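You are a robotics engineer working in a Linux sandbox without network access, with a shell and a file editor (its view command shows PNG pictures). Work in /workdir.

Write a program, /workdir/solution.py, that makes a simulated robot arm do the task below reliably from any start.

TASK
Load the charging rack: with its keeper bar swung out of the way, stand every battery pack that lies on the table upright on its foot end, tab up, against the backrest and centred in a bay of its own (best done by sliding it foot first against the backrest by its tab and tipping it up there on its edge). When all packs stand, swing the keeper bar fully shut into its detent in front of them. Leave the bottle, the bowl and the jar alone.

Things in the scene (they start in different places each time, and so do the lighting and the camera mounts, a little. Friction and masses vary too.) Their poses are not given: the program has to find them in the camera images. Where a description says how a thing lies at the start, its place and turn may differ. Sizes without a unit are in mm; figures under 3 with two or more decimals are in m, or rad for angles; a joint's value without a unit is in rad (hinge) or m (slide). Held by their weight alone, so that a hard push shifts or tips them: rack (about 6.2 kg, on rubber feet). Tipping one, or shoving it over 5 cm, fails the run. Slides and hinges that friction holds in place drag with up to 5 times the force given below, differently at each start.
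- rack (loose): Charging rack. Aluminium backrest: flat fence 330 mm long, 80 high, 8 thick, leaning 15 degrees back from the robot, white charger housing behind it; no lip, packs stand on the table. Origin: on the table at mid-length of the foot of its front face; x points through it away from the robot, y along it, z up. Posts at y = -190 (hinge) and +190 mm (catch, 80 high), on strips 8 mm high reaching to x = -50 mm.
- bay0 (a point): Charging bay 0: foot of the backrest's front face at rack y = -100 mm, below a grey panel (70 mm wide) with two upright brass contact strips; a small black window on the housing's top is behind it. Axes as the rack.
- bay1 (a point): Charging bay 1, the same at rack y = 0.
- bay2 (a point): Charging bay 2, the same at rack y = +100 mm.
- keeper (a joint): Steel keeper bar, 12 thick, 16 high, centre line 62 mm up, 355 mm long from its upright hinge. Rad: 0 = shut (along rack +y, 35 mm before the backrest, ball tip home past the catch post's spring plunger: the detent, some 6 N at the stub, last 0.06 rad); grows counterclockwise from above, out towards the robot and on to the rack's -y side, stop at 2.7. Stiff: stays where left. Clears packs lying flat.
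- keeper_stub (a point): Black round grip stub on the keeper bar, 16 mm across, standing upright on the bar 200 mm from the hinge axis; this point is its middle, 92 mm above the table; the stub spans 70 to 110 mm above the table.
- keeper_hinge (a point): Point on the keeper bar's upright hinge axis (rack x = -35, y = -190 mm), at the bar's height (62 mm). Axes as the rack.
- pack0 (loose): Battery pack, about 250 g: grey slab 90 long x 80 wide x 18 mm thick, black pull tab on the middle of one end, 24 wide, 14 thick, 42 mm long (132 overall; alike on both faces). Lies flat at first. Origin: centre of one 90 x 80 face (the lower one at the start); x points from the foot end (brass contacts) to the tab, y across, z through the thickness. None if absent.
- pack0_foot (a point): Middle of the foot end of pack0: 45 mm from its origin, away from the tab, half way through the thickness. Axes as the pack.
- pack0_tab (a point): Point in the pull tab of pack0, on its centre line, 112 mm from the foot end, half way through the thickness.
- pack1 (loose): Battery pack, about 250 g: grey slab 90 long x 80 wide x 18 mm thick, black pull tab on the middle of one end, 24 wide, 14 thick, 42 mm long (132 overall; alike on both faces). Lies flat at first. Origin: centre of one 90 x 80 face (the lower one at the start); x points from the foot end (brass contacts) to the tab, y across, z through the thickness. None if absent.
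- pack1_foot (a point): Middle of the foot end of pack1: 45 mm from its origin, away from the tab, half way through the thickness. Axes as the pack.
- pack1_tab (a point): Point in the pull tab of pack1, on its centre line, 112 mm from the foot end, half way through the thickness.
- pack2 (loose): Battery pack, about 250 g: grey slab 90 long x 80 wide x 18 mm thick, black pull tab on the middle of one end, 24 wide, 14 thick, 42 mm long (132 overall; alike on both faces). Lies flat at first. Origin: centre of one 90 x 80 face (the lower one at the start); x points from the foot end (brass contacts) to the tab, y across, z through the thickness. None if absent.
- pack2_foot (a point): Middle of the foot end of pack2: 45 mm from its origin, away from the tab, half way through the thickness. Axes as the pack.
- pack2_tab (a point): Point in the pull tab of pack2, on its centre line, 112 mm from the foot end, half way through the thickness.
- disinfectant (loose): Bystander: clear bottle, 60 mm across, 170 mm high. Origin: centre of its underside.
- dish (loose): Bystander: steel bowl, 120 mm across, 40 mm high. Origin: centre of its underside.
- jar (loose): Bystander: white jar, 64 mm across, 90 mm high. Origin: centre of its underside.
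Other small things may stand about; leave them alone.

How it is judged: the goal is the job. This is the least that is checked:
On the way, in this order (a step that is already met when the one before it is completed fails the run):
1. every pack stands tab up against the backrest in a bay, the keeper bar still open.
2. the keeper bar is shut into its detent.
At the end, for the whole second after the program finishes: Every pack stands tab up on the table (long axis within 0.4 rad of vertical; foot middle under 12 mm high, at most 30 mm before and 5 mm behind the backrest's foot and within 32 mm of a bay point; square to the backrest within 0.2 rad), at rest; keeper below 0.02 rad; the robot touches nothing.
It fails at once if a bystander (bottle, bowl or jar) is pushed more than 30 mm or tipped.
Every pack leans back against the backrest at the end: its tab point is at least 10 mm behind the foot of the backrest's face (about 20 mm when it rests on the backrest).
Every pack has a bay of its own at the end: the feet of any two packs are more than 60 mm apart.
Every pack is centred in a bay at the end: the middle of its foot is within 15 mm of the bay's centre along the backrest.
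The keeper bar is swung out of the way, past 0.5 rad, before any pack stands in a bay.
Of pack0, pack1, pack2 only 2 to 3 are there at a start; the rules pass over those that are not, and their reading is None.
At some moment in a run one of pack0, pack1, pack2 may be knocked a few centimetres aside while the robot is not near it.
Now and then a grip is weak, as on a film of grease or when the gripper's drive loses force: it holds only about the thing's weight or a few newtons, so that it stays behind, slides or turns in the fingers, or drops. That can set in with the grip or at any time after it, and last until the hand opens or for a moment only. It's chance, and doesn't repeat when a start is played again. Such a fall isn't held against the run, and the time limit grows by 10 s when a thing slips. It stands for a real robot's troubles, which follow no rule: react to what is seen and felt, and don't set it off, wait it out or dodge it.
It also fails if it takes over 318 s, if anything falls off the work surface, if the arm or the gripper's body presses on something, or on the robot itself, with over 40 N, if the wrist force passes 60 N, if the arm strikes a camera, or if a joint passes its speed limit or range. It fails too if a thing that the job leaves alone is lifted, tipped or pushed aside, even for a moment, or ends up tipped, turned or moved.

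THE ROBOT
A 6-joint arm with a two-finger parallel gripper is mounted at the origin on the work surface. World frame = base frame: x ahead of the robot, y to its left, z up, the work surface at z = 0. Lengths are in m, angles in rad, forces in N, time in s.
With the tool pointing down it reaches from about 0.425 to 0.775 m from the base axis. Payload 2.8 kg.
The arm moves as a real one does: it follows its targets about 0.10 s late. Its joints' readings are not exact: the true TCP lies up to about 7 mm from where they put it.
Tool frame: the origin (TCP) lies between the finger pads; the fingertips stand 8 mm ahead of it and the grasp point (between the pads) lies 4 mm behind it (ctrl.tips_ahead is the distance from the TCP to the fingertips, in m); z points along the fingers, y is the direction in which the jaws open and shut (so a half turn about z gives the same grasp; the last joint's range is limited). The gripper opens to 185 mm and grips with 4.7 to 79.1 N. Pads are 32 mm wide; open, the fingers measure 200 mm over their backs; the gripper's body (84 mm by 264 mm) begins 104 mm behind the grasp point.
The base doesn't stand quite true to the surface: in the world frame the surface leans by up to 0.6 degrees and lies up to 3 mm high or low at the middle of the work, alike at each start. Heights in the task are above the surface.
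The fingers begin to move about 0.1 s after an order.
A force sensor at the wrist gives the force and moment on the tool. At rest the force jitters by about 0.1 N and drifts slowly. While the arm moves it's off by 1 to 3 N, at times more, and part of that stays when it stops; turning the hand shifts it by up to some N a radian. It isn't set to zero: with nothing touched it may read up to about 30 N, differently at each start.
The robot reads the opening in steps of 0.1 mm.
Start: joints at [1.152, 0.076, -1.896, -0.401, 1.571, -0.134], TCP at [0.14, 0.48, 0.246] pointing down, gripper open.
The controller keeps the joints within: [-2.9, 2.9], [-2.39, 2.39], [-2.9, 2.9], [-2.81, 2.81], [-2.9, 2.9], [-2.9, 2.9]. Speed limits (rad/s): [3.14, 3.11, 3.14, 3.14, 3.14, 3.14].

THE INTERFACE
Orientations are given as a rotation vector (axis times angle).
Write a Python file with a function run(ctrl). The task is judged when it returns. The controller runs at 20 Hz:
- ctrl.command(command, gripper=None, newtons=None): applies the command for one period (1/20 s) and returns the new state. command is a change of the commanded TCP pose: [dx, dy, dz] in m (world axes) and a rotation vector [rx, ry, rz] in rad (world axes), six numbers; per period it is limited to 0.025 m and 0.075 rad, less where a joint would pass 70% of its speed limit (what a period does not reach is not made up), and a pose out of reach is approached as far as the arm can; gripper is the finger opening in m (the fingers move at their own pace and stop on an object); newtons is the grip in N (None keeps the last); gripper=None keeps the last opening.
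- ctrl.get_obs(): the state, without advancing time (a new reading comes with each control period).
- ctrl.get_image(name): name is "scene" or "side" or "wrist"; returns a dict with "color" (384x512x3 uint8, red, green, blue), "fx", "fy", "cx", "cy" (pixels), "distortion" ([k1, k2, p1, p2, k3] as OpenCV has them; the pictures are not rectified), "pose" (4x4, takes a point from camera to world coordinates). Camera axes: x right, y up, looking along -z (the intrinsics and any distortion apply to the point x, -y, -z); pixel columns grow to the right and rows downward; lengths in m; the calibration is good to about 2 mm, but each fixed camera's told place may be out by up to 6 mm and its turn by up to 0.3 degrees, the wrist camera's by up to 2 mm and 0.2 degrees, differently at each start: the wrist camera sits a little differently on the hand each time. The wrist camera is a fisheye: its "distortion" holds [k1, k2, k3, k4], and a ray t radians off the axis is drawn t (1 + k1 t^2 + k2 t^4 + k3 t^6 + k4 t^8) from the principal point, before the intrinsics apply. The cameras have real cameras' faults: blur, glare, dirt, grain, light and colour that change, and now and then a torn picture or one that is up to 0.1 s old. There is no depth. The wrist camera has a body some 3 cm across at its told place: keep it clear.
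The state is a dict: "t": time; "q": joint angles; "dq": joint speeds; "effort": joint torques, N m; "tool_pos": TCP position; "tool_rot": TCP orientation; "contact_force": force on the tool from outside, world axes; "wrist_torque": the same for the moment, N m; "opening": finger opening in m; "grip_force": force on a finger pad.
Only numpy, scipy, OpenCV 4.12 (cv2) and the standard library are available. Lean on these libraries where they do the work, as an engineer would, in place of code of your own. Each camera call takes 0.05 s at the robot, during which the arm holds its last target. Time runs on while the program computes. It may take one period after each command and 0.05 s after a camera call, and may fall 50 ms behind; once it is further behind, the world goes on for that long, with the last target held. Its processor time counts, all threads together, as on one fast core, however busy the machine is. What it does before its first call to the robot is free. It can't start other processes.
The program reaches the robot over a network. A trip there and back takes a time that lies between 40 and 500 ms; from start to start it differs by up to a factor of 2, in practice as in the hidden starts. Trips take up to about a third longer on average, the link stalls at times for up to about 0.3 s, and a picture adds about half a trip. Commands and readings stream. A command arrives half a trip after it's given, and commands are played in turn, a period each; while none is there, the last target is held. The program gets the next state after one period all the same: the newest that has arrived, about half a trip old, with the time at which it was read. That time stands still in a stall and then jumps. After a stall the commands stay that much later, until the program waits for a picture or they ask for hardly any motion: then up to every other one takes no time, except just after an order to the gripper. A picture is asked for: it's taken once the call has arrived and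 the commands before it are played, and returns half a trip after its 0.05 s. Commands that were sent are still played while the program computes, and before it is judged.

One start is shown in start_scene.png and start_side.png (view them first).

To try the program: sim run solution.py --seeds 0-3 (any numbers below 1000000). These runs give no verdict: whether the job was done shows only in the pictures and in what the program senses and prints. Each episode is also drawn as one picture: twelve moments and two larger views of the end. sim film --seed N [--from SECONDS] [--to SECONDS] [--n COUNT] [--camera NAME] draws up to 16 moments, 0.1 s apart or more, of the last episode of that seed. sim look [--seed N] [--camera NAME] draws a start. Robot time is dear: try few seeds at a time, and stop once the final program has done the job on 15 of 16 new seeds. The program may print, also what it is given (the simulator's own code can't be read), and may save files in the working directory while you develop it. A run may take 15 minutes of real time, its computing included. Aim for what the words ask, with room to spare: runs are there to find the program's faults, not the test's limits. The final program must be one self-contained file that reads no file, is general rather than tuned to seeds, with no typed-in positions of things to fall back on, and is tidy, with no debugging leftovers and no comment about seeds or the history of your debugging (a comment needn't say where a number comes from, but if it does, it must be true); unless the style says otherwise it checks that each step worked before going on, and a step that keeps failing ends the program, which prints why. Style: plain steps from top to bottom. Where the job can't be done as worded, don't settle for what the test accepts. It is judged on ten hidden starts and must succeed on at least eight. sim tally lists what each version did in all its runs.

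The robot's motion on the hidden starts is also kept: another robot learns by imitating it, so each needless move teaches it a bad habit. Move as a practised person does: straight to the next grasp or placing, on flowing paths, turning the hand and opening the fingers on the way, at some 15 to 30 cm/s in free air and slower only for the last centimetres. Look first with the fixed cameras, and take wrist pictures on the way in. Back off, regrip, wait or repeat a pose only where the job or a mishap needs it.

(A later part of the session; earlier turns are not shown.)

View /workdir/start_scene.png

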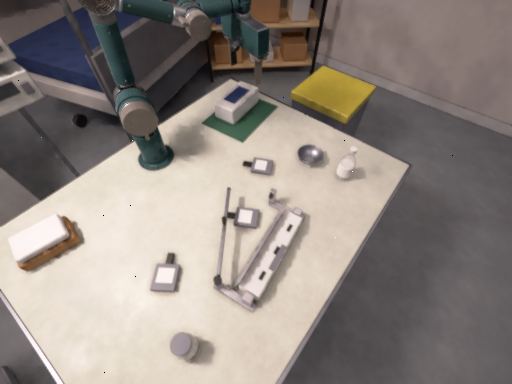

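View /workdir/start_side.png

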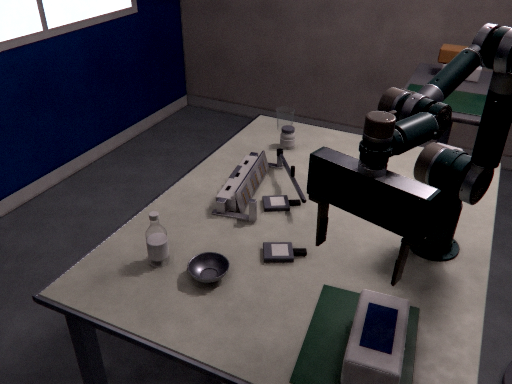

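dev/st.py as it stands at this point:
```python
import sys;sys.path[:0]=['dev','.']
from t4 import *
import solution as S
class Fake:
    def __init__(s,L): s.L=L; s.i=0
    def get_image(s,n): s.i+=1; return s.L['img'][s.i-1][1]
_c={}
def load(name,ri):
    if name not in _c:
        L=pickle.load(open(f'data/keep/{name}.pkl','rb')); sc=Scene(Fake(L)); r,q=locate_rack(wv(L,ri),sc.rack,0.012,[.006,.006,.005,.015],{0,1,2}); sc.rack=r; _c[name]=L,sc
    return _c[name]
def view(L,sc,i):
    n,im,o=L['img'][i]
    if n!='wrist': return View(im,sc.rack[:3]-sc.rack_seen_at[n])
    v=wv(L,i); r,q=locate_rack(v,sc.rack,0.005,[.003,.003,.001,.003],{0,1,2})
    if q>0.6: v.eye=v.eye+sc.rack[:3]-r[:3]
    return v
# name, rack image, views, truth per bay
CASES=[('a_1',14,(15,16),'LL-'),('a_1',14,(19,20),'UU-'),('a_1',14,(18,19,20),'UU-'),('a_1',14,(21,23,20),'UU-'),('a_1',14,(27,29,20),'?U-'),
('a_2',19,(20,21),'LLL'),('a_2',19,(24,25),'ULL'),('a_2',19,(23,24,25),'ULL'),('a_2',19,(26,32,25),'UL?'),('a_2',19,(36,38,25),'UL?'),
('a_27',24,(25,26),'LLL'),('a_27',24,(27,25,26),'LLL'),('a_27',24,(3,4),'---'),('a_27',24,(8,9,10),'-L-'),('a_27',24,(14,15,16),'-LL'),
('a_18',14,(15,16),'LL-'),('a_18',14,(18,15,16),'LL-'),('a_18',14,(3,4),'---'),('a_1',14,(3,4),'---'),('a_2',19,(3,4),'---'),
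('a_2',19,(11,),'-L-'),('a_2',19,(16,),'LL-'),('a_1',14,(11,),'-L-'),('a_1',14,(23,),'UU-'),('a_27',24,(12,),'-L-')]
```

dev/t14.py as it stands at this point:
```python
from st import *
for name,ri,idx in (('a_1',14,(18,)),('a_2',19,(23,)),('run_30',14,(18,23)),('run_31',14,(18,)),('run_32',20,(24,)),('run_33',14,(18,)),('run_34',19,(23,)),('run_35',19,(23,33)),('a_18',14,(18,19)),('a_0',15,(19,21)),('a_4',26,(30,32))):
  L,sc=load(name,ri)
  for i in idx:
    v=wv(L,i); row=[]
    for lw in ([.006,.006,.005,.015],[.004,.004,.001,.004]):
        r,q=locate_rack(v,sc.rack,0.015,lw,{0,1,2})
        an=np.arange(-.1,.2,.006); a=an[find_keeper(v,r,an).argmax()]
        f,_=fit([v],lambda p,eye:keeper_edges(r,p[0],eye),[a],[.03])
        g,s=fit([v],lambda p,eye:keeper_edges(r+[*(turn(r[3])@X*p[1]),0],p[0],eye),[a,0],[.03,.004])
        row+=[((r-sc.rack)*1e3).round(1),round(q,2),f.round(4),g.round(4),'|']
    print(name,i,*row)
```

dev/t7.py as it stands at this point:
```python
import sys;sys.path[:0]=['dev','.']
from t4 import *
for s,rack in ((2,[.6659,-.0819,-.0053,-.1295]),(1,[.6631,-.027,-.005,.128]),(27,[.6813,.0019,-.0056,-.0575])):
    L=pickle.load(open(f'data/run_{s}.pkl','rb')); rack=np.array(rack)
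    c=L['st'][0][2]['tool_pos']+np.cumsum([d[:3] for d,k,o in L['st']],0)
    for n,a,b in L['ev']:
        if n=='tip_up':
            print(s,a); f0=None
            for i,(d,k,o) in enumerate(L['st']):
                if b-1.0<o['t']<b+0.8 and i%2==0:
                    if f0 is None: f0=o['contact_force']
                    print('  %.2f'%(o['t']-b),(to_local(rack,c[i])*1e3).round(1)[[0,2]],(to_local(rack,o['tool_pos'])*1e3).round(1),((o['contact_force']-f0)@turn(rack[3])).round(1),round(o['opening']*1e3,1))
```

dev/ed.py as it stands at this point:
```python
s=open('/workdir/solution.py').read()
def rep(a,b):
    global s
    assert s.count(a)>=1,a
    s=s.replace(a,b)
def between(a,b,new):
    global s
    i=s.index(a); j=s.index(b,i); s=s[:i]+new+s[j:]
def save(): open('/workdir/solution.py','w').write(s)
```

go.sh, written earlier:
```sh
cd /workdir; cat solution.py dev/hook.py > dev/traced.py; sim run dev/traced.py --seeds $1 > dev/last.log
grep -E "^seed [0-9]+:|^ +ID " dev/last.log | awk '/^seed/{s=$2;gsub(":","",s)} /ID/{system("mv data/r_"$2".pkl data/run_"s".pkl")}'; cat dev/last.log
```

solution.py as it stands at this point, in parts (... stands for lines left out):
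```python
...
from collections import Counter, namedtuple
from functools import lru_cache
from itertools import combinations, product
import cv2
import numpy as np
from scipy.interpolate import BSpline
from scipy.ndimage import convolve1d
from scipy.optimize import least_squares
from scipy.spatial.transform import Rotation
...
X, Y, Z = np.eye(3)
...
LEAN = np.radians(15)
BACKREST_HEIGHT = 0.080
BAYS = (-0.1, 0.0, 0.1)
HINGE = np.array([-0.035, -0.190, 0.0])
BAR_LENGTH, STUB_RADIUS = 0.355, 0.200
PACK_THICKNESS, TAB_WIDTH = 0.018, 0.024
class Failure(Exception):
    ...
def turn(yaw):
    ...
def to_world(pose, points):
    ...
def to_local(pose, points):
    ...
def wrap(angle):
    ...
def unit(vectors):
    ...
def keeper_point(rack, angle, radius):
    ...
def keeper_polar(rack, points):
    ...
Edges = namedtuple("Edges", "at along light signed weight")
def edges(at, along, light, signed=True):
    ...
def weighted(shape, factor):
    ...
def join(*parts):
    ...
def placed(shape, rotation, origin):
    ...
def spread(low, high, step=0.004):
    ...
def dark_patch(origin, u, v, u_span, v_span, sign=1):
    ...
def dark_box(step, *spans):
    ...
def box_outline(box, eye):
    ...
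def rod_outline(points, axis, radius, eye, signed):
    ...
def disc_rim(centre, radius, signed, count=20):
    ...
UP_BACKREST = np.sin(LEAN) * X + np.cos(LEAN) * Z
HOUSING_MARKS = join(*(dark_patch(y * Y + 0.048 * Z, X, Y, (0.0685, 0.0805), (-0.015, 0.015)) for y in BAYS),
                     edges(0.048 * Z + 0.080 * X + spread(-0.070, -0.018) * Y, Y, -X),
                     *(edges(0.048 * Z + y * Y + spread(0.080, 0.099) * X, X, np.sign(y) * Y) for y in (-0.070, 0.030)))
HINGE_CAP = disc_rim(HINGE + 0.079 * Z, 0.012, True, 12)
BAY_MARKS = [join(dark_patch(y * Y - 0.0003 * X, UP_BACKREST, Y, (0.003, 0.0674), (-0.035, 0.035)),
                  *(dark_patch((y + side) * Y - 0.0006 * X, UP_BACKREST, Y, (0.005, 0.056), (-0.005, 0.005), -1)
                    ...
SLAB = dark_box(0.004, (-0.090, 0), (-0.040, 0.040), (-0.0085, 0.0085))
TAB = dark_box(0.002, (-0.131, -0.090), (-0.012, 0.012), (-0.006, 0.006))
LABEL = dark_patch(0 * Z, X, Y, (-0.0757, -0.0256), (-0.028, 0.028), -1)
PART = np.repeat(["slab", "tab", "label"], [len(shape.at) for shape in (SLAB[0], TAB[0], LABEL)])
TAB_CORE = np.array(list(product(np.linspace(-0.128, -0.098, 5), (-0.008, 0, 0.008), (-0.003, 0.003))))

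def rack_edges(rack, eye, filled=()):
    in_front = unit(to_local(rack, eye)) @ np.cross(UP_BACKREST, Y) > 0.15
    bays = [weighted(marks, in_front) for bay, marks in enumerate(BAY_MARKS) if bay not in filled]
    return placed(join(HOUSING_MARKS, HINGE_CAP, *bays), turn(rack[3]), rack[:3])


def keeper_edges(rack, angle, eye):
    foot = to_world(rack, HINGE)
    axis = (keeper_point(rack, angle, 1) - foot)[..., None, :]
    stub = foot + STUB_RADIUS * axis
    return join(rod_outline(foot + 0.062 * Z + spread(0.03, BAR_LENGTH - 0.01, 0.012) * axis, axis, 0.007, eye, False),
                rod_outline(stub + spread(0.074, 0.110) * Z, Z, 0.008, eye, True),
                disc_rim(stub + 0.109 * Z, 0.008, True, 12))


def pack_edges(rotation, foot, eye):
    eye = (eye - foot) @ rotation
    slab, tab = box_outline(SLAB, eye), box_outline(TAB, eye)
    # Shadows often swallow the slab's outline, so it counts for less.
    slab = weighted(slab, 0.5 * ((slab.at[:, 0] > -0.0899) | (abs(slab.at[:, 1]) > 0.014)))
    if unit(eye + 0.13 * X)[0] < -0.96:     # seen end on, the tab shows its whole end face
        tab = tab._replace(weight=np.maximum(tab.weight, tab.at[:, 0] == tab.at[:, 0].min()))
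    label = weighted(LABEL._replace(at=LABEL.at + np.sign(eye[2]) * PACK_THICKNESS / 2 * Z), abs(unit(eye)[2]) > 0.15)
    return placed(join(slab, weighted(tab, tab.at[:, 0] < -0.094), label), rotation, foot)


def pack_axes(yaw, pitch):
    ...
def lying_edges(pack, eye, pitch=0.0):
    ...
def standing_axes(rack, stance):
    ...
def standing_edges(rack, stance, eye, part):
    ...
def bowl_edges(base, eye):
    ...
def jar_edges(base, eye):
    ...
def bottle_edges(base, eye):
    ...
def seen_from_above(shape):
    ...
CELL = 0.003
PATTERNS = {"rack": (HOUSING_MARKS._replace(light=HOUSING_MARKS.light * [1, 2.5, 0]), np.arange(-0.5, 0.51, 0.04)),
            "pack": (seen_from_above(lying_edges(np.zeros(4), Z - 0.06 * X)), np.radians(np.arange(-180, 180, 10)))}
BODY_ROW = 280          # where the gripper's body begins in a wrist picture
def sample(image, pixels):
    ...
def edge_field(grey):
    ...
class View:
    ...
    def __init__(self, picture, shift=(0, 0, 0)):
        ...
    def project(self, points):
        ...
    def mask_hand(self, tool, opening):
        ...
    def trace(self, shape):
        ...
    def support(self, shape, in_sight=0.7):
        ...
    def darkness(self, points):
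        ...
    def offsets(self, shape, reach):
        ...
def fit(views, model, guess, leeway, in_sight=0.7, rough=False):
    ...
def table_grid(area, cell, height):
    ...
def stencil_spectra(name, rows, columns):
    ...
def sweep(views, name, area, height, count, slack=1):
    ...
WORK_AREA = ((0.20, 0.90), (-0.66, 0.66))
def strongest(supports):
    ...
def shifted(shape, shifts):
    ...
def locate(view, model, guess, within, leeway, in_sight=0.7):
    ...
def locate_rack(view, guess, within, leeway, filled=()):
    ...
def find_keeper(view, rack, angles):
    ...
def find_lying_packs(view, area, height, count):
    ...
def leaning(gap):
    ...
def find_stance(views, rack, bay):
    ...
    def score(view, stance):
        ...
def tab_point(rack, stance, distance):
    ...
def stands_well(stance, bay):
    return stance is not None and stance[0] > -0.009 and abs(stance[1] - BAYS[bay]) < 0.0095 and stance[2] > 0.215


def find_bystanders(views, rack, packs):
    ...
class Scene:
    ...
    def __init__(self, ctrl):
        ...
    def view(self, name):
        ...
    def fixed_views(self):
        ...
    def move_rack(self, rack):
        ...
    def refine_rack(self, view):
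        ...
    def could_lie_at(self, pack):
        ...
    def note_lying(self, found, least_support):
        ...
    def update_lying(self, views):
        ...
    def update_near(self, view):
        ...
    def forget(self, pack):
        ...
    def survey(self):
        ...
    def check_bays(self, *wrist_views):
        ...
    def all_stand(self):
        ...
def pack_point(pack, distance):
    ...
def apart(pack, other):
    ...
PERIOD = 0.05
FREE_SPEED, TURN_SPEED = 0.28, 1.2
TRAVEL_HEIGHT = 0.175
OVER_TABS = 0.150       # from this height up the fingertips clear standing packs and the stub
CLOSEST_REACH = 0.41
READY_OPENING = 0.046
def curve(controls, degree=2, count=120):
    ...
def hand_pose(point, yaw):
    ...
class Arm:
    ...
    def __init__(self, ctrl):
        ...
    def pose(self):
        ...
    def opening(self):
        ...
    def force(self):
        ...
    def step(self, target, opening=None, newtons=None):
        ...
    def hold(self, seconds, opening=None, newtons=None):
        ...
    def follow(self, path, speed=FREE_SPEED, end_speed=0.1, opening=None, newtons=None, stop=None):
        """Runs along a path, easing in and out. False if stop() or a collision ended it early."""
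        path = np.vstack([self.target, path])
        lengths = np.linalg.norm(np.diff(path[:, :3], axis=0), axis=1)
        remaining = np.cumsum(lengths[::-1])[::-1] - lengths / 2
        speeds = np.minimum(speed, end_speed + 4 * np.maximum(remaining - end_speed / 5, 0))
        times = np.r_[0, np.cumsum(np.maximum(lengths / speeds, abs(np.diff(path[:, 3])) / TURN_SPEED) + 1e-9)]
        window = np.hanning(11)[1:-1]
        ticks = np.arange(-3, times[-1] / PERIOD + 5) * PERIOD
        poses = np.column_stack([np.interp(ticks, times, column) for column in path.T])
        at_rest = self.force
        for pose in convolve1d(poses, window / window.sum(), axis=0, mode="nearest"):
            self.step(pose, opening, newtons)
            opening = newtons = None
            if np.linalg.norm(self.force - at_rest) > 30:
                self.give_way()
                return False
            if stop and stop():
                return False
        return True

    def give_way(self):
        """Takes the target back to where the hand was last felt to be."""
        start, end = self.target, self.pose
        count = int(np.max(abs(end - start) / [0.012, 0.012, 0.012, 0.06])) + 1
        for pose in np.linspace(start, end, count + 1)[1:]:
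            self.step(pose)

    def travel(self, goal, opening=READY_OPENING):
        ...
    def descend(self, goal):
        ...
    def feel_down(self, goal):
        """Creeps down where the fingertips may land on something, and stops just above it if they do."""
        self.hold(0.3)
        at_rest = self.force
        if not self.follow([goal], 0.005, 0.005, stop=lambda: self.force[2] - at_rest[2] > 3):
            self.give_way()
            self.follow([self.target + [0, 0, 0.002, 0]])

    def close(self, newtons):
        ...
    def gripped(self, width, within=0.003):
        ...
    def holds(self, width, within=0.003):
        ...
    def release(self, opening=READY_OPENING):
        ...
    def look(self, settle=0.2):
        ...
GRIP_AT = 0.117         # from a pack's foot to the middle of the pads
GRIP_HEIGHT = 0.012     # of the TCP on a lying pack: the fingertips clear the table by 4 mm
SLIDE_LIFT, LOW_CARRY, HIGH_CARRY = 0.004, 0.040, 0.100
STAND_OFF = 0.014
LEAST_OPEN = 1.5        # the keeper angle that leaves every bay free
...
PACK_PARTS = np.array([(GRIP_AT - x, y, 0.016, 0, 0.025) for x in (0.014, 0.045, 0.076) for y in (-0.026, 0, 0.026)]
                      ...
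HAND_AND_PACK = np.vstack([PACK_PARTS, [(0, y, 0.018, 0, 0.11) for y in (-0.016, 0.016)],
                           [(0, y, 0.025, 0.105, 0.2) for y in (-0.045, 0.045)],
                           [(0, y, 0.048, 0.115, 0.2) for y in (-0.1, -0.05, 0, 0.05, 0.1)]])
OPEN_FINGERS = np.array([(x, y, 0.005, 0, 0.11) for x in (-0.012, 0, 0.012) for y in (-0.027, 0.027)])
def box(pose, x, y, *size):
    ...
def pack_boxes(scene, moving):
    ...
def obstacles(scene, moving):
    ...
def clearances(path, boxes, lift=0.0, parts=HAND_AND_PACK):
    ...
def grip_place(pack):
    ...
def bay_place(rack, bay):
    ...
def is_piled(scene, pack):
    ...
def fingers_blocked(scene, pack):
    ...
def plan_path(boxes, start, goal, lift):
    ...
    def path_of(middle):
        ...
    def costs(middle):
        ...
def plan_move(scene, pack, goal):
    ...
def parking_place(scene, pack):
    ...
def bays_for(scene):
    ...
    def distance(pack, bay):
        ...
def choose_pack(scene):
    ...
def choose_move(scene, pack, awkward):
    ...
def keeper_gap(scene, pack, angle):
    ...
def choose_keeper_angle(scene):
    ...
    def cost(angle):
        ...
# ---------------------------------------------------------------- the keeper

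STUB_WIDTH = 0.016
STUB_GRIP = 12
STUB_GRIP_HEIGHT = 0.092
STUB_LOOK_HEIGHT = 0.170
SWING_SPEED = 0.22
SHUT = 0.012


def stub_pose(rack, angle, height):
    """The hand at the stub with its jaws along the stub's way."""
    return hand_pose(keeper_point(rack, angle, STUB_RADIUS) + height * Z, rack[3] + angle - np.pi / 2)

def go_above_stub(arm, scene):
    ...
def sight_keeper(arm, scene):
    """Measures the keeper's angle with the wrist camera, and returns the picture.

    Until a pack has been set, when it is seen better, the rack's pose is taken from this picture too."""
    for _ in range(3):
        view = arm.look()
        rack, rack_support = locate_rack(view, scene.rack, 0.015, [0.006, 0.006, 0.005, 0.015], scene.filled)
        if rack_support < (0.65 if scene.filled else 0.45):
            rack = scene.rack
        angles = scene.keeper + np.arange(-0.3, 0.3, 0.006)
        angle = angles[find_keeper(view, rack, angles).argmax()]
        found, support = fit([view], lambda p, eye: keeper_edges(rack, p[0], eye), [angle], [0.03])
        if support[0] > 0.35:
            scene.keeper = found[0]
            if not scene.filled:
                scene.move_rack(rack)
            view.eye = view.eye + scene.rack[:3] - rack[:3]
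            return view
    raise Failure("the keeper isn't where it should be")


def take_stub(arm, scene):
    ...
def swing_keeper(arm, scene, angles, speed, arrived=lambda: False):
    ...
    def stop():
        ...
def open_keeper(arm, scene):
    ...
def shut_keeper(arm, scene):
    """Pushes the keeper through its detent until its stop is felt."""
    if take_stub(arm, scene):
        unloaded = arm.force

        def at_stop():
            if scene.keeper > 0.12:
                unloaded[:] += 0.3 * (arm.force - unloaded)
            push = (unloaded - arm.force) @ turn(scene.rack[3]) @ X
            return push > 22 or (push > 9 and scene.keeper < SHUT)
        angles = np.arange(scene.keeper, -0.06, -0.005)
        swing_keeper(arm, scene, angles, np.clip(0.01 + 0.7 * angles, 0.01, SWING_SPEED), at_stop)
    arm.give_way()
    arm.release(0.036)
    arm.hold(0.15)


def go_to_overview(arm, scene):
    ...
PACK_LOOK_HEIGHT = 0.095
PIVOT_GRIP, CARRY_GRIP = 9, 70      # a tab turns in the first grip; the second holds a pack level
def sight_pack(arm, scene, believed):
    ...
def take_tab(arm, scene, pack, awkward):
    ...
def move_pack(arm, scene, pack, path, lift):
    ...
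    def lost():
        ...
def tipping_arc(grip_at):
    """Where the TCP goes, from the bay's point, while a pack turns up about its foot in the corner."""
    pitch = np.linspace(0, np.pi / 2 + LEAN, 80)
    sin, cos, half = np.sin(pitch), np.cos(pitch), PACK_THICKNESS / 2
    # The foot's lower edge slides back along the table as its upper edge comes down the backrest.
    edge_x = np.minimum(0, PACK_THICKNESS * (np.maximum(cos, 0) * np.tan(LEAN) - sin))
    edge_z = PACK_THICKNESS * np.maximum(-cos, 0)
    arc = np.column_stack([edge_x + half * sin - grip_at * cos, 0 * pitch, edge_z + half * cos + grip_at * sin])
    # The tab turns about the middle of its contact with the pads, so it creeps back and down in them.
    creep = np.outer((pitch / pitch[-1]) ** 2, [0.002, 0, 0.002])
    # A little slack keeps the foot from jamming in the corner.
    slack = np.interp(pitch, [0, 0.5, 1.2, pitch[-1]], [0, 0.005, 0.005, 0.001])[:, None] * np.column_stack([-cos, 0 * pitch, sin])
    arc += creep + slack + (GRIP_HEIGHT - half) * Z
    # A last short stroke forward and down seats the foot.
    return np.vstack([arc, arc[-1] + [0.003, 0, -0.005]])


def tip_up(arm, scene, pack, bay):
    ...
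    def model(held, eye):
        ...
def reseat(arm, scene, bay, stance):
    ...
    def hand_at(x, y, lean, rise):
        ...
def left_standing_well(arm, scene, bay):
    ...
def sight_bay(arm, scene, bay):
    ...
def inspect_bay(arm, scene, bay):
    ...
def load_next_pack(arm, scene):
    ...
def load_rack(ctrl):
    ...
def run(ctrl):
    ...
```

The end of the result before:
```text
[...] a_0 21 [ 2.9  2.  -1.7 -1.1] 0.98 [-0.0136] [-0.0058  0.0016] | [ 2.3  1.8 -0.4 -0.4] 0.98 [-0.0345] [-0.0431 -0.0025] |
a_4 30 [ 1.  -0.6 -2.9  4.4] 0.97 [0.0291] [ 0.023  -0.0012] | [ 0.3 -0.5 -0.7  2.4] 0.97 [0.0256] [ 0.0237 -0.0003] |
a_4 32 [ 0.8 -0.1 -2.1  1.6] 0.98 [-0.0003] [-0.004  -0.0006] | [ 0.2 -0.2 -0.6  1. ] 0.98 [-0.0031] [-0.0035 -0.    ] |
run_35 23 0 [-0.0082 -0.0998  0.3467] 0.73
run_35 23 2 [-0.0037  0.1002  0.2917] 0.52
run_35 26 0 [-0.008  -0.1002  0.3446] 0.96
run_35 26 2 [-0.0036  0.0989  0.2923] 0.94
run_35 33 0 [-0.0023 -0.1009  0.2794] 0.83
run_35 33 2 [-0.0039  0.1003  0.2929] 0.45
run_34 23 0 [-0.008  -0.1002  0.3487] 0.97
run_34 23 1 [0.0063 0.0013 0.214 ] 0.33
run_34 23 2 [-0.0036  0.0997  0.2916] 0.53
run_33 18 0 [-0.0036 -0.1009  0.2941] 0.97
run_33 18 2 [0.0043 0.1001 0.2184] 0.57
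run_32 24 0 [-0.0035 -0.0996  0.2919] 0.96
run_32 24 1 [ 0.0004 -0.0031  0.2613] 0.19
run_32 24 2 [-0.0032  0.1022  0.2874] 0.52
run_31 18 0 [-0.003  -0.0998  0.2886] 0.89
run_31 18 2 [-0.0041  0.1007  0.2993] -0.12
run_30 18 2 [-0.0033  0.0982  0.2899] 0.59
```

```bash
cd /workdir && cat > dev/t14.py <<'E'
from st import *
for name,ri,idx in (('a_1',14,(18,17)),('a_2',19,(23,22,2)),('run_30',14,(18,23,17)),('run_31',14,(18,)),('run_32',20,(24,)),('run_33',14,(18,)),('run_34',19,(23,)),('run_35',19,(23,33)),('a_18',14,(18,19)),('a_0',15,(19,21)),('a_4',26,(30,32))):
  L,sc=load(name,ri)
  for i in idx:
    v=wv(L,i); row=[]
    for lw in ([.006,.006,.005,.015],[.004,.004,.001,.004]):
        r,q=locate_rack(v,sc.rack,0.015,lw,{0,1,2})
        if q<.6: r=sc.rack
        an=np.arange(-.1,2.6,.006); a=an[find_keeper(v,r,an).argmax()]
        def m(p,eye):
            e=keeper_edges(r,p[0],eye); return weighted(e,e.signed)
        an=a+np.arange(-.05,.05,.003); a2=an[np.argmax([v.support(m([x],v.eye)) for x in an])]
        f,s=fit([v],m,[a2],[.03])
        row+=[round(a,3),f.round(4),s.round(2),'|']
    print(name,i,*row)
E
python3 dev/t14.py
cat > dev/t7.py <<'E'
from st import *
for name in ('a_1','a_2','a_27','run_30','run_31','run_32','run_33','run_34','run_35'):
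    L=pickle.load(open(f'data/keep/{name}.pkl','rb'))
    c=L['st'][0][2]['tool_pos']+np.cumsum([d[:3] for d,k,o in L['st']],0); T=np.array([o['t'] for d,k,o in L['st']])
    for n,a,b in L['ev']:
        if n=='tip_up':
            ri=[i for i,(nm,im,o) in enumerate(L['img']) if nm=='wrist' and o['t']>b][0]; _c.clear() if False else None
            sc=Scene(Fake(L)); rack,q=locate_rack(wv(L,ri),sc.rack,0.012,[.006,.006,.005,.015],{0,1,2})
            k=max(i for i,(d,kk,o) in enumerate(L['st']) if o['t']<b+.5 and abs(o['opening']-.024)<.001); o=L['st'][k][2]; f0=L['st'][k-22][2]['contact_force']
            print(name,round(a),(to_local(rack,c[k])*1e3).round(1),(to_local(rack,o['tool_pos'])*1e3).round(1),((o['contact_force']-f0)@turn(rack[3])).round(1))
E
python3 dev/t7.py
```

```text
a_1 18 0.002 [-0.0064] [0.82] | 0.002 [-0.009] [0.82] |
a_1 17 2.006 [2.0081] [0.96] | 2.006 [2.0081] [0.96] |
a_2 23 0.014 [-0.0067] [0.9] | 0.014 [-0.0075] [0.9] |
a_2 22 1.88 [1.8797] [0.92] | 1.88 [1.8797] [0.92] |
a_2 2 0.518 [0.5139] [0.94] | 0.512 [0.51] [0.93] |
run_30 18 0.014 [-0.0066] [0.73] | 0.014 [-0.007] [0.73] |
run_30 23 0.026 [0.002] [0.85] | 0.02 [-0.0023] [0.84] |
run_30 17 1.484 [1.4846] [0.97] | 1.484 [1.4846] [0.97] |
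run_31 18 0.008 [-0.0081] [0.97] | 0.002 [-0.0086] [0.97] |
run_32 24 0.002 [-0.0044] [0.89] | 0.002 [-0.0054] [0.89] |
run_33 18 0.002 [-0.0054] [0.94] | 0.002 [-0.006] [0.94] |
run_34 23 0.002 [-0.0083] [0.47] | -0.004 [-0.0101] [0.47] |
run_35 23 -0.022 [-0.0071] [0.91] | -0.022 [-0.0081] [0.9] |
run_35 33 -0.028 [-0.0065] [0.91] | -0.028 [-0.0072] [0.91] |
a_18 18 0.05 [0.0487] [0.94] | 0.05 [0.047] [0.94] |
a_18 19 0.05 [0.0506] [0.95] | 0.05 [0.0485] [0.96] |
a_0 19 0.074 [0.0704] [0.96] | 0.068 [0.0662] [0.96] |
a_0 21 -0.022 [0.0014] [0.97] | -0.028 [-0.0012] [0.97] |
a_4 30 0.026 [0.0215] [0.95] | 0.026 [0.0195] [0.96] |
a_4 32 0.002 [-0.0039] [0.95] | -0.004 [-0.0065] [0.95] |
a_1 16 [ 29.3  -1.4 116.5] [ 31.2  -1.4 120.7] [ 2.5  0.3 13.7]
a_1 26 [  26.4 -102.   115.7] [  28.9 -102.1  120.7] [ 2.6  1.3 16.4]
a_2 16 [ 26.6  -0.1 116.2] [ 29.3  -3.2 121.6] [ 1.6 -1.2 16.1]
a_2 26 [  27.2 -100.   117.2] [  30.2 -100.   123.6] [ 1.7  1.2 17.2]
a_2 38 [ 27.  100.  115.6] [ 28.9 100.4 119.8] [ 1.2 -0.4 13.8]
a_27 16 [ 26.9   1.1 115. ] [ 28.2   0.4 118.7] [ 1.7 -1.4 13.1]
a_27 28 [ 27.2 101.2 116.1] [ 27.5 101.4 118. ] [0.8 0.5 8.6]
a_27 52 [ 27.1 -98.6 116.6] [ 27.6 -98.6 118.6] [ 1.7 -0.9  8.4]
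run_30 15 [ 27.2   0.3 116. ] [ 29.4  -1.  121.2] [ 2.1 -1.6 16.4]
run_30 27 [ 26.9 100.3 116.7] [ 29.4  98.1 121.6] [ 3.7 -2.4 16.4]
run_31 16 [ 27.8 -98.7 118.2] [ 28.5 -98.6 120.6] [0.7 0.  8.4]
run_31 29 [ 26.9 102.  116.3] [ 28.8 102.  120.6] [ 3.9  0.9 14.6]
run_32 17 [ 26.7  -1.7 116.1] [ 28.9  -3.2 120. ] [ 2.3 -3.3 16. ]
run_32 28 [  26.9 -101.   116. ] [  28.6 -100.6  120.9] [ 2.6  0.9 16.8]
run_32 40 [ 28.2 100.6 116.5] [ 29.2 101.1 120.9] [ 1.6  1.2 13.6]
run_33 15 [ 26.7  98.6 115.6] [ 27.7  98.9 118.6] [1.3 1.1 9.7]
run_33 28 [  25.8 -101.4  116.2] [  27.  -101.6  119.8] [ 1.2 -0.1 12.4]
run_34 16 [ 26.7  -1.1 116.4] [ 29.    0.1 122.1] [ 2.3  1.7 15.7]
run_34 26 [ 26.7  98.8 116.4] [ 29.4  99.  122. ] [ 1.7  0.7 15.6]
run_34 38 [  27.5 -101.2  117.1] [  30.  -101.1  122.8] [ 3.3  0.8 15.5]
run_35 15 [ 26.6  -0.3 116.6] [ 28.2  -0.2 120.4] [ 0.6  0.6 12.9]
run_35 25 [ 27.  100.5 116.5] [ 28.4 100.6 120.1] [ 0.8 -1.  12.6]
run_35 37 [  27.9 -100.1  118. ] [ 30.6 -99.9 123.3] [ 3.1  1.3 13.4]
```

```bash
cd /workdir && python3 - <<'E'
import sys; sys.path.insert(0,'dev')
from ed import rep,between,save
between("def keeper_edges(","def pack_edges(",'''def stub_edges(rack, angle, eye):
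    stub = keeper_point(rack, angle, STUB_RADIUS)[..., None, :]
    return join(rod_outline(stub + spread(0.074, 0.110) * Z, Z, 0.008, eye, True), disc_rim(stub + 0.109 * Z, 0.008, True, 12))


def keeper_edges(rack, angle, eye):
    foot = to_world(rack, HINGE)
    axis = (keeper_point(rack, angle, 1) - foot)[..., None, :]
    bar = rod_outline(foot + 0.062 * Z + spread(0.03, BAR_LENGTH - 0.01, 0.012) * axis, axis, 0.007, eye, False)
    return join(bar, stub_edges(rack, angle, eye))


''')
between("        angle = angles[find_keeper(view, rack, angles).argmax()]","            scene.keeper = found[0]",'''        angles = angles[find_keeper(view, rack, angles).argmax()] + np.arange(-0.05, 0.05, 0.003)
        angle = angles[view.support(stub_edges(rack, angles, view.eye)).argmax()]
        found, support = fit([view], lambda p, eye: stub_edges(rack, p[0], eye), [angle], [0.03])
        if support[0] > 0.35:
''')
rep("SHUT = 0.012","SHUT = 0.01")
rep('''    # A last short stroke forward and down seats the foot.
    return np.vstack([arc, arc[-1] + [0.003, 0, -0.005]])''','''    # A last short stroke down seats the foot.
    return np.vstack([arc, arc[-1] - 0.005 * Z])''')
rep("abs(stance[1] - BAYS[bay]) < 0.0095","abs(stance[1] - BAYS[bay]) < 0.0115")
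rep('''    def give_way(self):''','''    def give_way(self, opening=None):''')
rep('''[1:]:
            self.step(pose)''','''[1:]:
            self.step(pose, opening)''')
rep('''    arm.give_way()
    arm.release(0.036)
    arm.hold(0.15)
''','''    arm.give_way(opening=0.036)
    arm.hold(0.35)
''')
rep('''        at_rest = self.force
        for pose in convolve1d(poses, window / window.sum(), axis=0, mode="nearest"):
            self.step(pose, opening, newtons)
            opening = newtons = None
''','''        for tick, pose in enumerate(convolve1d(poses, window / window.sum(), axis=0, mode="nearest")):
            self.step(pose, opening, newtons)
            opening = newtons = None
            if tick < 7:        # the first readings still show the end of the move before
                at_rest = self.force
''')
save()
E
bash dev/go.sh 36-41 | grep -vE "tipping_arc|take_tab True|move_pack True"
```

```text
seed 36: ran (125.27 s, 8.91 s of it while the program computed)
  peaks (forces smoothed over 0.04 s; joint_speed as a share of its limit): {'wrist_N': 31.29, 'joint_speed': 0.49}
  printed:
      4.1-  4.6 i2 sight_keeper 0.3933
      6.3-  8.3 i2 swing_keeper (True, 1.88, 0.015616)
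     11.3- 11.8 i5 sight_pack (array([ 0.6663,  0.0155, -0.0073,  0.1904]), array([-0.6,  1.7, -2.5, -3.1]))
     13.8- 13.8 i6 choose_move (1, 0.004)
     14.8- 18.0 i7 tip_up True
     18.9- 18.9 i9 find_stance (1, 'W', array([ 0.   , -0.001,  0.288]), True)
     21.3- 21.8 i10 sight_pack (array([ 0.4868, -0.253 , -0.0064, -0.7866]), array([-1.2,  1.6, -0.5, -9.4]))
     23.6- 23.6 i11 choose_move (0, 0.004)
     25.2- 28.4 i12 tip_up True
     29.3- 29.3 i14 find_stance (0, 'W', array([ 0.   , -0.101,  0.288]), True)
     32.6- 33.6 i16 sight_pack (None, None)
     38.4- 38.4 i20 find_stance (0, 'FF', array([ 0.   , -0.101,  0.272]), True)
     38.4- 38.4 i20 find_stance (1, 'FF', array([0.   , 0.001, 0.256]), True)
     39.3- 39.3 i22 find_stance (0, 'FF', array([ 0.   , -0.101,  0.272]), True)
     39.3- 39.3 i22 find_stance (1, 'FF', array([0.   , 0.001, 0.256]), True)
     42.8- 43.9 i24 sight_pack (None, None)
     48.7- 48.7 i28 find_stance (0, 'FF', array([ 0.   , -0.101,  0.272]), True)
     48.7- 48.7 i28 find_stance (1, 'FF', array([0.   , 0.001, 0.256]), True)
     48.7- 49.9 i29 sight_keeper 1.8731
     51.7- 54.9 i29 swing_keeper (False, -0.008, 0.015872)
     56.5- 57.0 i30 sight_keeper 0.0193
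     57.5- 57.5 i32 find_stance (0, 'WFF', array([-0.004 , -0.099 ,  0.3078]), True)
     57.5- 57.5 i32 find_stance (1, 'WFF', array([0.   , 0.001, 0.256]), True)
     58.6- 58.6 i34 find_stance (0, 'FF', array([ 0.   , -0.103,  0.256]), True)
     58.6- 58.6 i34 find_stance (1, 'FF', array([0.   , 0.001, 0.256]), True)
     60.0- 60.5 i35 sight_keeper -0.0117
     62.2- 62.9 i35 swing_keeper (False, -0.006, 0.015872)
     64.0- 64.5 i36 sight_keeper -0.0122
     66.3- 66.9 i36 swing_keeper (False, -0.007, 0.015872)
     68.0- 68.5 i37 sight_keeper -0.0111
     70.2- 70.9 i37 swing_keeper (False, -0.006, 0.015872)
     72.0- 72.5 i38 sight_keeper -0.0095
     74.2- 76.2 i38 swing_keeper (True, 1.5, 0.015616)
     79.6- 80.7 i42 sight_pack (None, None)
     84.2- 84.2 i46 find_stance (0, 'FF', array([ 0.   , -0.109,  0.272]), True)
     84.2- 84.2 i46 find_stance (1, 'FF', array([ 0.   , -0.023,  0.272]), False)
     87.0- 87.0 i49 find_stance (1, 'WFF', array([ 0.   , -0.021,  0.272]), False)
     88.2- 88.2 i52 find_stance (1, 'WFF', array([ 0.   , -0.021,  0.272]), False)
     86.0- 88.2 i52 sight_bay [ 0.    -0.021  0.272]
    The pack in bay 1 stands badly; reseating it.
     88.2- 95.2 i52 reseat True
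     95.5- 95.5 i53 find_stance (1, 'W', array([ 0.   , -0.001,  0.288]), True)
     84.2- 95.5 i53 inspect_bay None
     98.2- 98.2 i55 find_stance (0, 'FF', array([ 0.   , -0.109,  0.272]), True)
     98.2- 98.2 i55 find_stance (1, 'FF', array([ 0.   , -0.001,  0.272]), True)
     98.2- 99.0 i56 sight_keeper 1.4954
    100.6-103.5 i56 swing_keeper (False, -0.01, 0.015872)
    105.2-105.6 i57 sight_keeper 0.0173
    106.2-106.2 i59 find_stance (0, 'WFF', array([-0.006 , -0.105 ,  0.3304]), True)
    106.2-106.2 i59 find_stance (1, 'WFF', array([ 0.   , -0.001,  0.256]), True)
    108.0-108.0 i61 find_stance (0, 'FF', array([ 0.   , -0.107,  0.272]), True)
    108.0-108.0 i61 find_stance (1, 'FF', array([ 0.   , -0.001,  0.256]), True)
    108.0-108.7 i62 sight_keeper -0.0105
    110.4-111.0 i62 swing_keeper (False, -0.01, 0.016)
    112.6-113.1 i63 sight_keeper 0.0183
    113.6-113.6 i65 find_stance (0, 'WFF', array([-0.006 , -0.105 ,  0.3304]), True)
    113.6-113.6 i65 find_stance (1, 'WFF', array([ 0.   , -0.001,  0.256]), True)
    115.4-115.4 i67 find_stance (0, 'FF', array([ 0.   , -0.107,  0.272]), True)
    115.4-115.4 i67 find_stance (1, 'FF', array([ 0.   , -0.001,  0.256]), True)
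    115.4-116.2 i68 sight_keeper -0.0134
    118.0-118.9 i68 swing_keeper (False, -0.017, 0.019584)
    120.5-121.0 i69 sight_keeper 0.0147
    121.5-121.5 i71 find_stance (0, 'WFF', array([-0.006 , -0.105 ,  0.3304]), True)
    121.5-121.5 i71 find_stance (1, 'WFF', array([ 0.   , -0.001,  0.256]), True)
    123.5-123.5 i73 find_stance (0, 'FF', array([ 0.   , -0.109,  0.272]), True)
    123.5-123.5 i73 find_stance (1, 'FF', array([ 0.   , -0.001,  0.272]), True)
    Stopped: the keeper won't go into its detent.
    ID 4a336ec6
seed 37: ran (59.76 s, 4.78 s of it while the program computed)
  peaks (forces smoothed over 0.04 s; joint_speed as a share of its limit): {'wrist_N': 24.29, 'joint_speed': 0.52}
  printed:
      4.5-  4.9 i2 sight_keeper 0.1999
      6.5-  8.3 i2 swing_keeper (True, 1.5, 0.015616)
     10.9- 11.4 i5 sight_pack (array([ 0.6069, -0.0277, -0.0069, -0.7133]), array([  0.6,  -2.5,  -0.3, -11.1]))
     13.1- 13.1 i6 choose_move (0, 0.004)
     14.5- 17.7 i7 tip_up True
     18.7- 18.7 i10 find_stance (0, 'W', array([ 0.   , -0.103,  0.288]), True)
     21.1- 21.5 i11 sight_pack (array([ 0.5617,  0.2837, -0.0076,  0.7715]), array([ 2.6, -5.1,  1.1, -8.7]))
     23.3- 23.3 i12 choose_move (1, 0.004)
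     24.9- 28.0 i13 tip_up True
     29.1- 29.1 i16 find_stance (1, 'W', None, False)
     31.4- 31.4 i19 find_stance (1, 'WFF', array([ 0.   , -0.003,  0.064]), False)
     32.5- 32.5 i22 find_stance (1, 'WFF', array([ 0.   , -0.025,  0.08 ]), False)
     33.5- 33.5 i25 find_stance (1, 'WFF', array([ 0.   , -0.007,  0.   ]), False)
     34.5- 34.5 i28 find_stance (1, 'WFF', array([ 0.   , -0.009,  0.032]), False)
     30.6- 34.5 i28 sight_bay [ 0.    -0.009  0.032]
    The pack in bay 1 stands badly; reseating it.
     34.5- 40.2 i28 reseat True
     40.5- 40.5 i29 find_stance (1, 'W', array([0.   , 0.001, 0.288]), True)
     29.1- 40.5 i29 inspect_bay None
     44.2- 45.1 i31 sight_pack (None, None)
     50.0- 50.0 i35 find_stance (0, 'FF', array([ 0.   , -0.103,  0.272]), True)
     50.0- 50.0 i35 find_stance (1, 'FF', array([ 0.   , -0.001,  0.272]), True)
     50.0- 50.8 i36 sight_keeper 1.4773
     52.5- 55.4 i36 swing_keeper (False, -0.012, 0.015872)
     57.0- 57.4 i37 sight_keeper -0.0083
     57.8- 57.8 i39 find_stance (0, 'WFF', array([-0.004 , -0.099 ,  0.3078]), True)
     57.8- 57.8 i39 find_stance (1, 'WFF', array([-0.002,  0.001,  0.285]), True)
    Done: 2 packs stand in the rack and the keeper is shut.
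    ID 797e9f4d
seed 38: ran (52.99 s, 4.28 s of it while the program computed)
  peaks (forces smoothed over 0.04 s; joint_speed as a share of its limit): {'wrist_N': 26.85, 'joint_speed': 0.51}
  printed:
      4.6-  5.0 i2 sight_keeper 0.3483
      6.6-  8.8 i2 swing_keeper (True, 2.16, 0.015616)
     12.3- 12.8 i5 sight_pack (array([ 0.5588,  0.0794, -0.005 ,  0.2286]), array([-1.2, -0. , -0.7,  1.3]))
     14.5- 14.5 i6 choose_move (2, 0.004)
     15.6- 18.8 i7 tip_up True
     19.6- 19.6 i9 find_stance (2, 'W', array([0.   , 0.101, 0.128]), False)
     21.7- 21.7 i12 find_stance (2, 'WFF', None, False)
     22.6- 22.6 i15 find_stance (2, 'WFF', array([-0.004,  0.101,  0.   ]), False)
     23.5- 23.5 i18 find_stance (2, 'WFF', array([-0.004,  0.099,  0.   ]), False)
     20.9- 23.5 i18 sight_bay [-0.004  0.099  0.   ]
    The pack in bay 2 stands badly; reseating it.
     23.5- 29.0 i18 reseat True
     29.2- 29.2 i19 find_stance (2, 'W', array([0.   , 0.099, 0.288]), True)
     19.6- 29.2 i19 inspect_bay None
     31.9- 32.3 i20 sight_pack (array([ 0.4335, -0.3506,  0.0036, -0.798 ]), array([-2.2,  6.8,  8.3, 33.7]))
     34.1- 34.1 i21 choose_move (0, 0.004)
     35.9- 39.0 i22 tip_up True
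     39.8- 39.8 i24 find_stance (0, 'W', array([ 0.   , -0.099,  0.288]), True)
     42.1- 42.1 i26 find_stance (0, 'FF', array([ 0.   , -0.099,  0.272]), True)
     42.1- 42.1 i26 find_stance (2, 'FF', array([0.   , 0.099, 0.272]), True)
     42.1- 42.9 i27 sight_keeper 2.1479
     44.7- 48.6 i27 swing_keeper (False, -0.014, 0.015743999999999998)
     50.2- 50.6 i28 sight_keeper -0.0104
     51.0- 51.0 i30 find_stance (0, 'WFF', array([-0.006 , -0.097 ,  0.3304]), True)
     51.0- 51.0 i30 find_stance (2, 'WFF', array([0.   , 0.099, 0.272]), True)
    Done: 2 packs stand in the rack and the keeper is shut.
    ID 4e2fd1d6
seed 39: ran (44.87 s, 3.02 s of it while the program computed)
  peaks (forces smoothed over 0.04 s; joint_speed as a share of its limit): {'wrist_N': 24.42, 'joint_speed': 0.52}
  printed:
      4.6-  5.0 i2 sight_keeper 0.8952
      6.7-  7.8 i2 swing_keeper (True, 1.5, 0.015616)
     11.5- 11.9 i5 sight_pack (array([ 0.5659,  0.3361, -0.0062,  0.419 ]), array([ 0.6,  2.2, -0.3,  6.6]))
     13.8- 13.8 i6 choose_move (2, 0.004)
     15.5- 18.6 i7 tip_up True
     19.6- 19.6 i9 find_stance (2, 'W', array([0.   , 0.095, 0.272]), True)
     22.5- 23.0 i10 sight_pack (array([ 0.5511, -0.3931, -0.006 , -0.3563]), array([-1.7,  2.5, -2.5, -7.1]))
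     24.7- 24.7 i11 choose_move (0, 0.1)
     28.4- 31.6 i12 tip_up True
     32.4- 32.4 i14 find_stance (0, 'W', array([ 0.   , -0.093,  0.272]), True)
     34.9- 34.9 i16 find_stance (0, 'FF', array([ 0.   , -0.097,  0.272]), True)
     34.9- 34.9 i16 find_stance (2, 'FF', array([0.   , 0.099, 0.272]), True)
     34.9- 35.7 i17 sight_keeper 1.4975
     37.5- 40.5 i17 swing_keeper (False, -0.009, 0.015872)
     42.0- 42.5 i18 sight_keeper -0.0096
     43.0- 43.0 i20 find_stance (0, 'WFF', array([-0.006 , -0.097 ,  0.3304]), True)
     43.0- 43.0 i20 find_stance (2, 'WFF', array([0.   , 0.099, 0.272]), True)
    Done: 2 packs stand in the rack and the keeper is shut.
    ID a432d1a6
seed 40: ran (42.58 s, 2.58 s of it while the program computed)
  peaks (forces smoothed over 0.04 s; joint_speed as a share of its limit): {'wrist_N': 24.4, 'joint_speed': 0.49}
  printed:
      4.2-  4.7 i2 sight_keeper 0.8963
      6.4-  7.6 i2 swing_keeper (True, 1.5, 0.015616)
     10.3- 10.8 i5 sight_pack (array([ 0.611 , -0.0558, -0.0067, -0.2599]), array([ 0.8, -0.5, -0.3,  1.3]))
     12.7- 12.7 i6 choose_move (1, 0.004)
     13.7- 17.0 i7 tip_up True
     18.3- 18.3 i10 find_stance (1, 'W', array([ 0.   , -0.001,  0.288]), True)
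     21.0- 21.5 i11 sight_pack (array([ 0.5331,  0.1964, -0.0069,  0.0764]), array([ 21.2, -40.4,   1.6, 102.3]))
     23.4- 23.4 i12 choose_move (2, 0.004)
     25.2- 28.4 i13 tip_up True
     29.3- 29.3 i15 find_stance (2, 'W', array([0.   , 0.091, 0.288]), True)
     32.3- 32.3 i17 find_stance (1, 'FF', array([ 0.   , -0.001,  0.272]), True)
     32.3- 32.3 i17 find_stance (2, 'FF', array([0.   , 0.103, 0.256]), True)
     32.3- 33.1 i18 sight_keeper 1.4699
     34.8- 37.8 i18 swing_keeper (False, -0.014, 0.015872)
     39.4- 40.0 i19 sight_keeper -0.0085
     40.5- 40.5 i21 find_stance (1, 'WFF', array([0.   , 0.001, 0.256]), True)
     40.5- 40.5 i21 find_stance (2, 'WFF', array([0.   , 0.099, 0.272]), True)
    Done: 2 packs stand in the rack and the keeper is shut.
    ID d63c52db
seed 41: ran (71.44 s, 5.53 s of it while the program computed)
  peaks (forces smoothed over 0.04 s; joint_speed as a share of its limit): {'wrist_N': 31.33, 'joint_speed': 0.49}
  printed:
      4.8-  5.5 i2 sight_keeper 0.8669
      7.2-  9.1 i2 swing_keeper (True, 2.28, 0.015743999999999998)
     12.4- 12.8 i5 sight_pack (array([ 0.6022, -0.0706, -0.0064,  0.0847]), array([ 0.1,  1.9, -4.8, -4. ]))
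     14.8- 14.8 i6 choose_move (1, 0.004)
     15.9- 19.2 i7 tip_up True
     20.1- 20.1 i9 find_stance (1, 'W', array([ 0.   , -0.001,  0.288]), True)
     23.0- 23.5 i10 sight_pack (array([ 0.4742, -0.4489, -0.0043, -0.4679]), array([ 0.6,  4.7, -3.4, -6.2]))
     25.5- 25.5 i11 choose_move (0, 0.004)
     27.8- 31.2 i12 tip_up True
     32.2- 32.2 i14 find_stance (0, 'W', array([ 0.   , -0.101,  0.288]), True)
     34.8- 34.8 i16 find_stance (0, 'FF', array([ 0.   , -0.101,  0.256]), True)
     34.8- 34.8 i16 find_stance (1, 'FF', array([ 0.   , -0.001,  0.272]), True)
     34.8- 35.7 i17 sight_keeper 2.266
     37.5- 41.1 i17 swing_keeper (False, -0.007, 0.015872)
     42.7- 43.2 i18 sight_keeper 0.0126
     43.8- 43.8 i20 find_stance (0, 'WFF', array([-0.004 , -0.099 ,  0.3078]), True)
     43.8- 43.8 i20 find_stance (1, 'WFF', array([ 0.   , -0.001,  0.256]), True)
     45.6- 45.6 i22 find_stance (0, 'FF', array([ 0.   , -0.101,  0.256]), True)
     45.6- 45.6 i22 find_stance (1, 'FF', array([ 0.   , -0.001,  0.272]), True)
     45.6- 46.4 i23 sight_keeper -0.0099
     48.1- 49.0 i23 swing_keeper (False, -0.014, 0.019327999999999998)
     50.6- 51.1 i24 sight_keeper 0.0127
     51.7- 51.7 i26 find_stance (0, 'WFF', array([-0.004 , -0.099 ,  0.3078]), True)
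     51.7- 51.7 i26 find_stance (1, 'WFF', array([ 0.   , -0.001,  0.256]), True)
     53.5- 53.5 i28 find_stance (0, 'FF', array([ 0.   , -0.101,  0.256]), True)
     53.5- 53.5 i28 find_stance (1, 'FF', array([ 0.   , -0.001,  0.272]), True)
     53.5- 54.3 i29 sight_keeper -0.0109
     56.0- 56.9 i29 swing_keeper (False, -0.015, 0.01984)
     58.5- 59.0 i30 sight_keeper 0.0554
     59.7- 59.7 i32 find_stance (0, 'WFF', array([-0.004 , -0.099 ,  0.3078]), True)
     59.7- 59.7 i32 find_stance (1, 'WFF', array([ 0.   , -0.001,  0.256]), True)
     61.8- 61.8 i34 find_stance (0, 'FF', array([ 0.   , -0.101,  0.272]), True)
     61.8- 61.8 i34 find_stance (1, 'FF', array([ 0.   , -0.001,  0.272]), True)
     61.8- 62.6 i35 sight_keeper -0.0075
     64.3- 64.9 i35 swing_keeper (False, -0.007, 0.015872)
     66.5- 67.1 i36 sight_keeper 0.015
     67.6- 67.6 i38 find_stance (0, 'WFF', array([-0.004 , -0.099 ,  0.3078]), True)
     67.6- 67.6 i38 find_stance (1, 'WFF', array([ 0.   , -0.001,  0.256]), True)
     69.6- 69.6 i40 find_stance (0, 'FF', array([ 0.   , -0.101,  0.256]), True)
     69.6- 69.6 i40 find_stance (1, 'FF', array([ 0.   , -0.001,  0.272]), True)
    Stopped: the keeper won't go into its detent.
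    ID 1e442bdd
seed 36 drawn, picture: /workdir/pics/film_64_36.png
seed 37 drawn, picture: /workdir/pics/film_64_37.png
seed 38 drawn, picture: /workdir/pics/film_64_38.png
seed 39 drawn, picture: /workdir/pics/film_64_39.png
seed 40 drawn, picture: /workdir/pics/film_64_40.png
seed 41 drawn, picture: /workdir/pics/film_64_41.png
6 run
```

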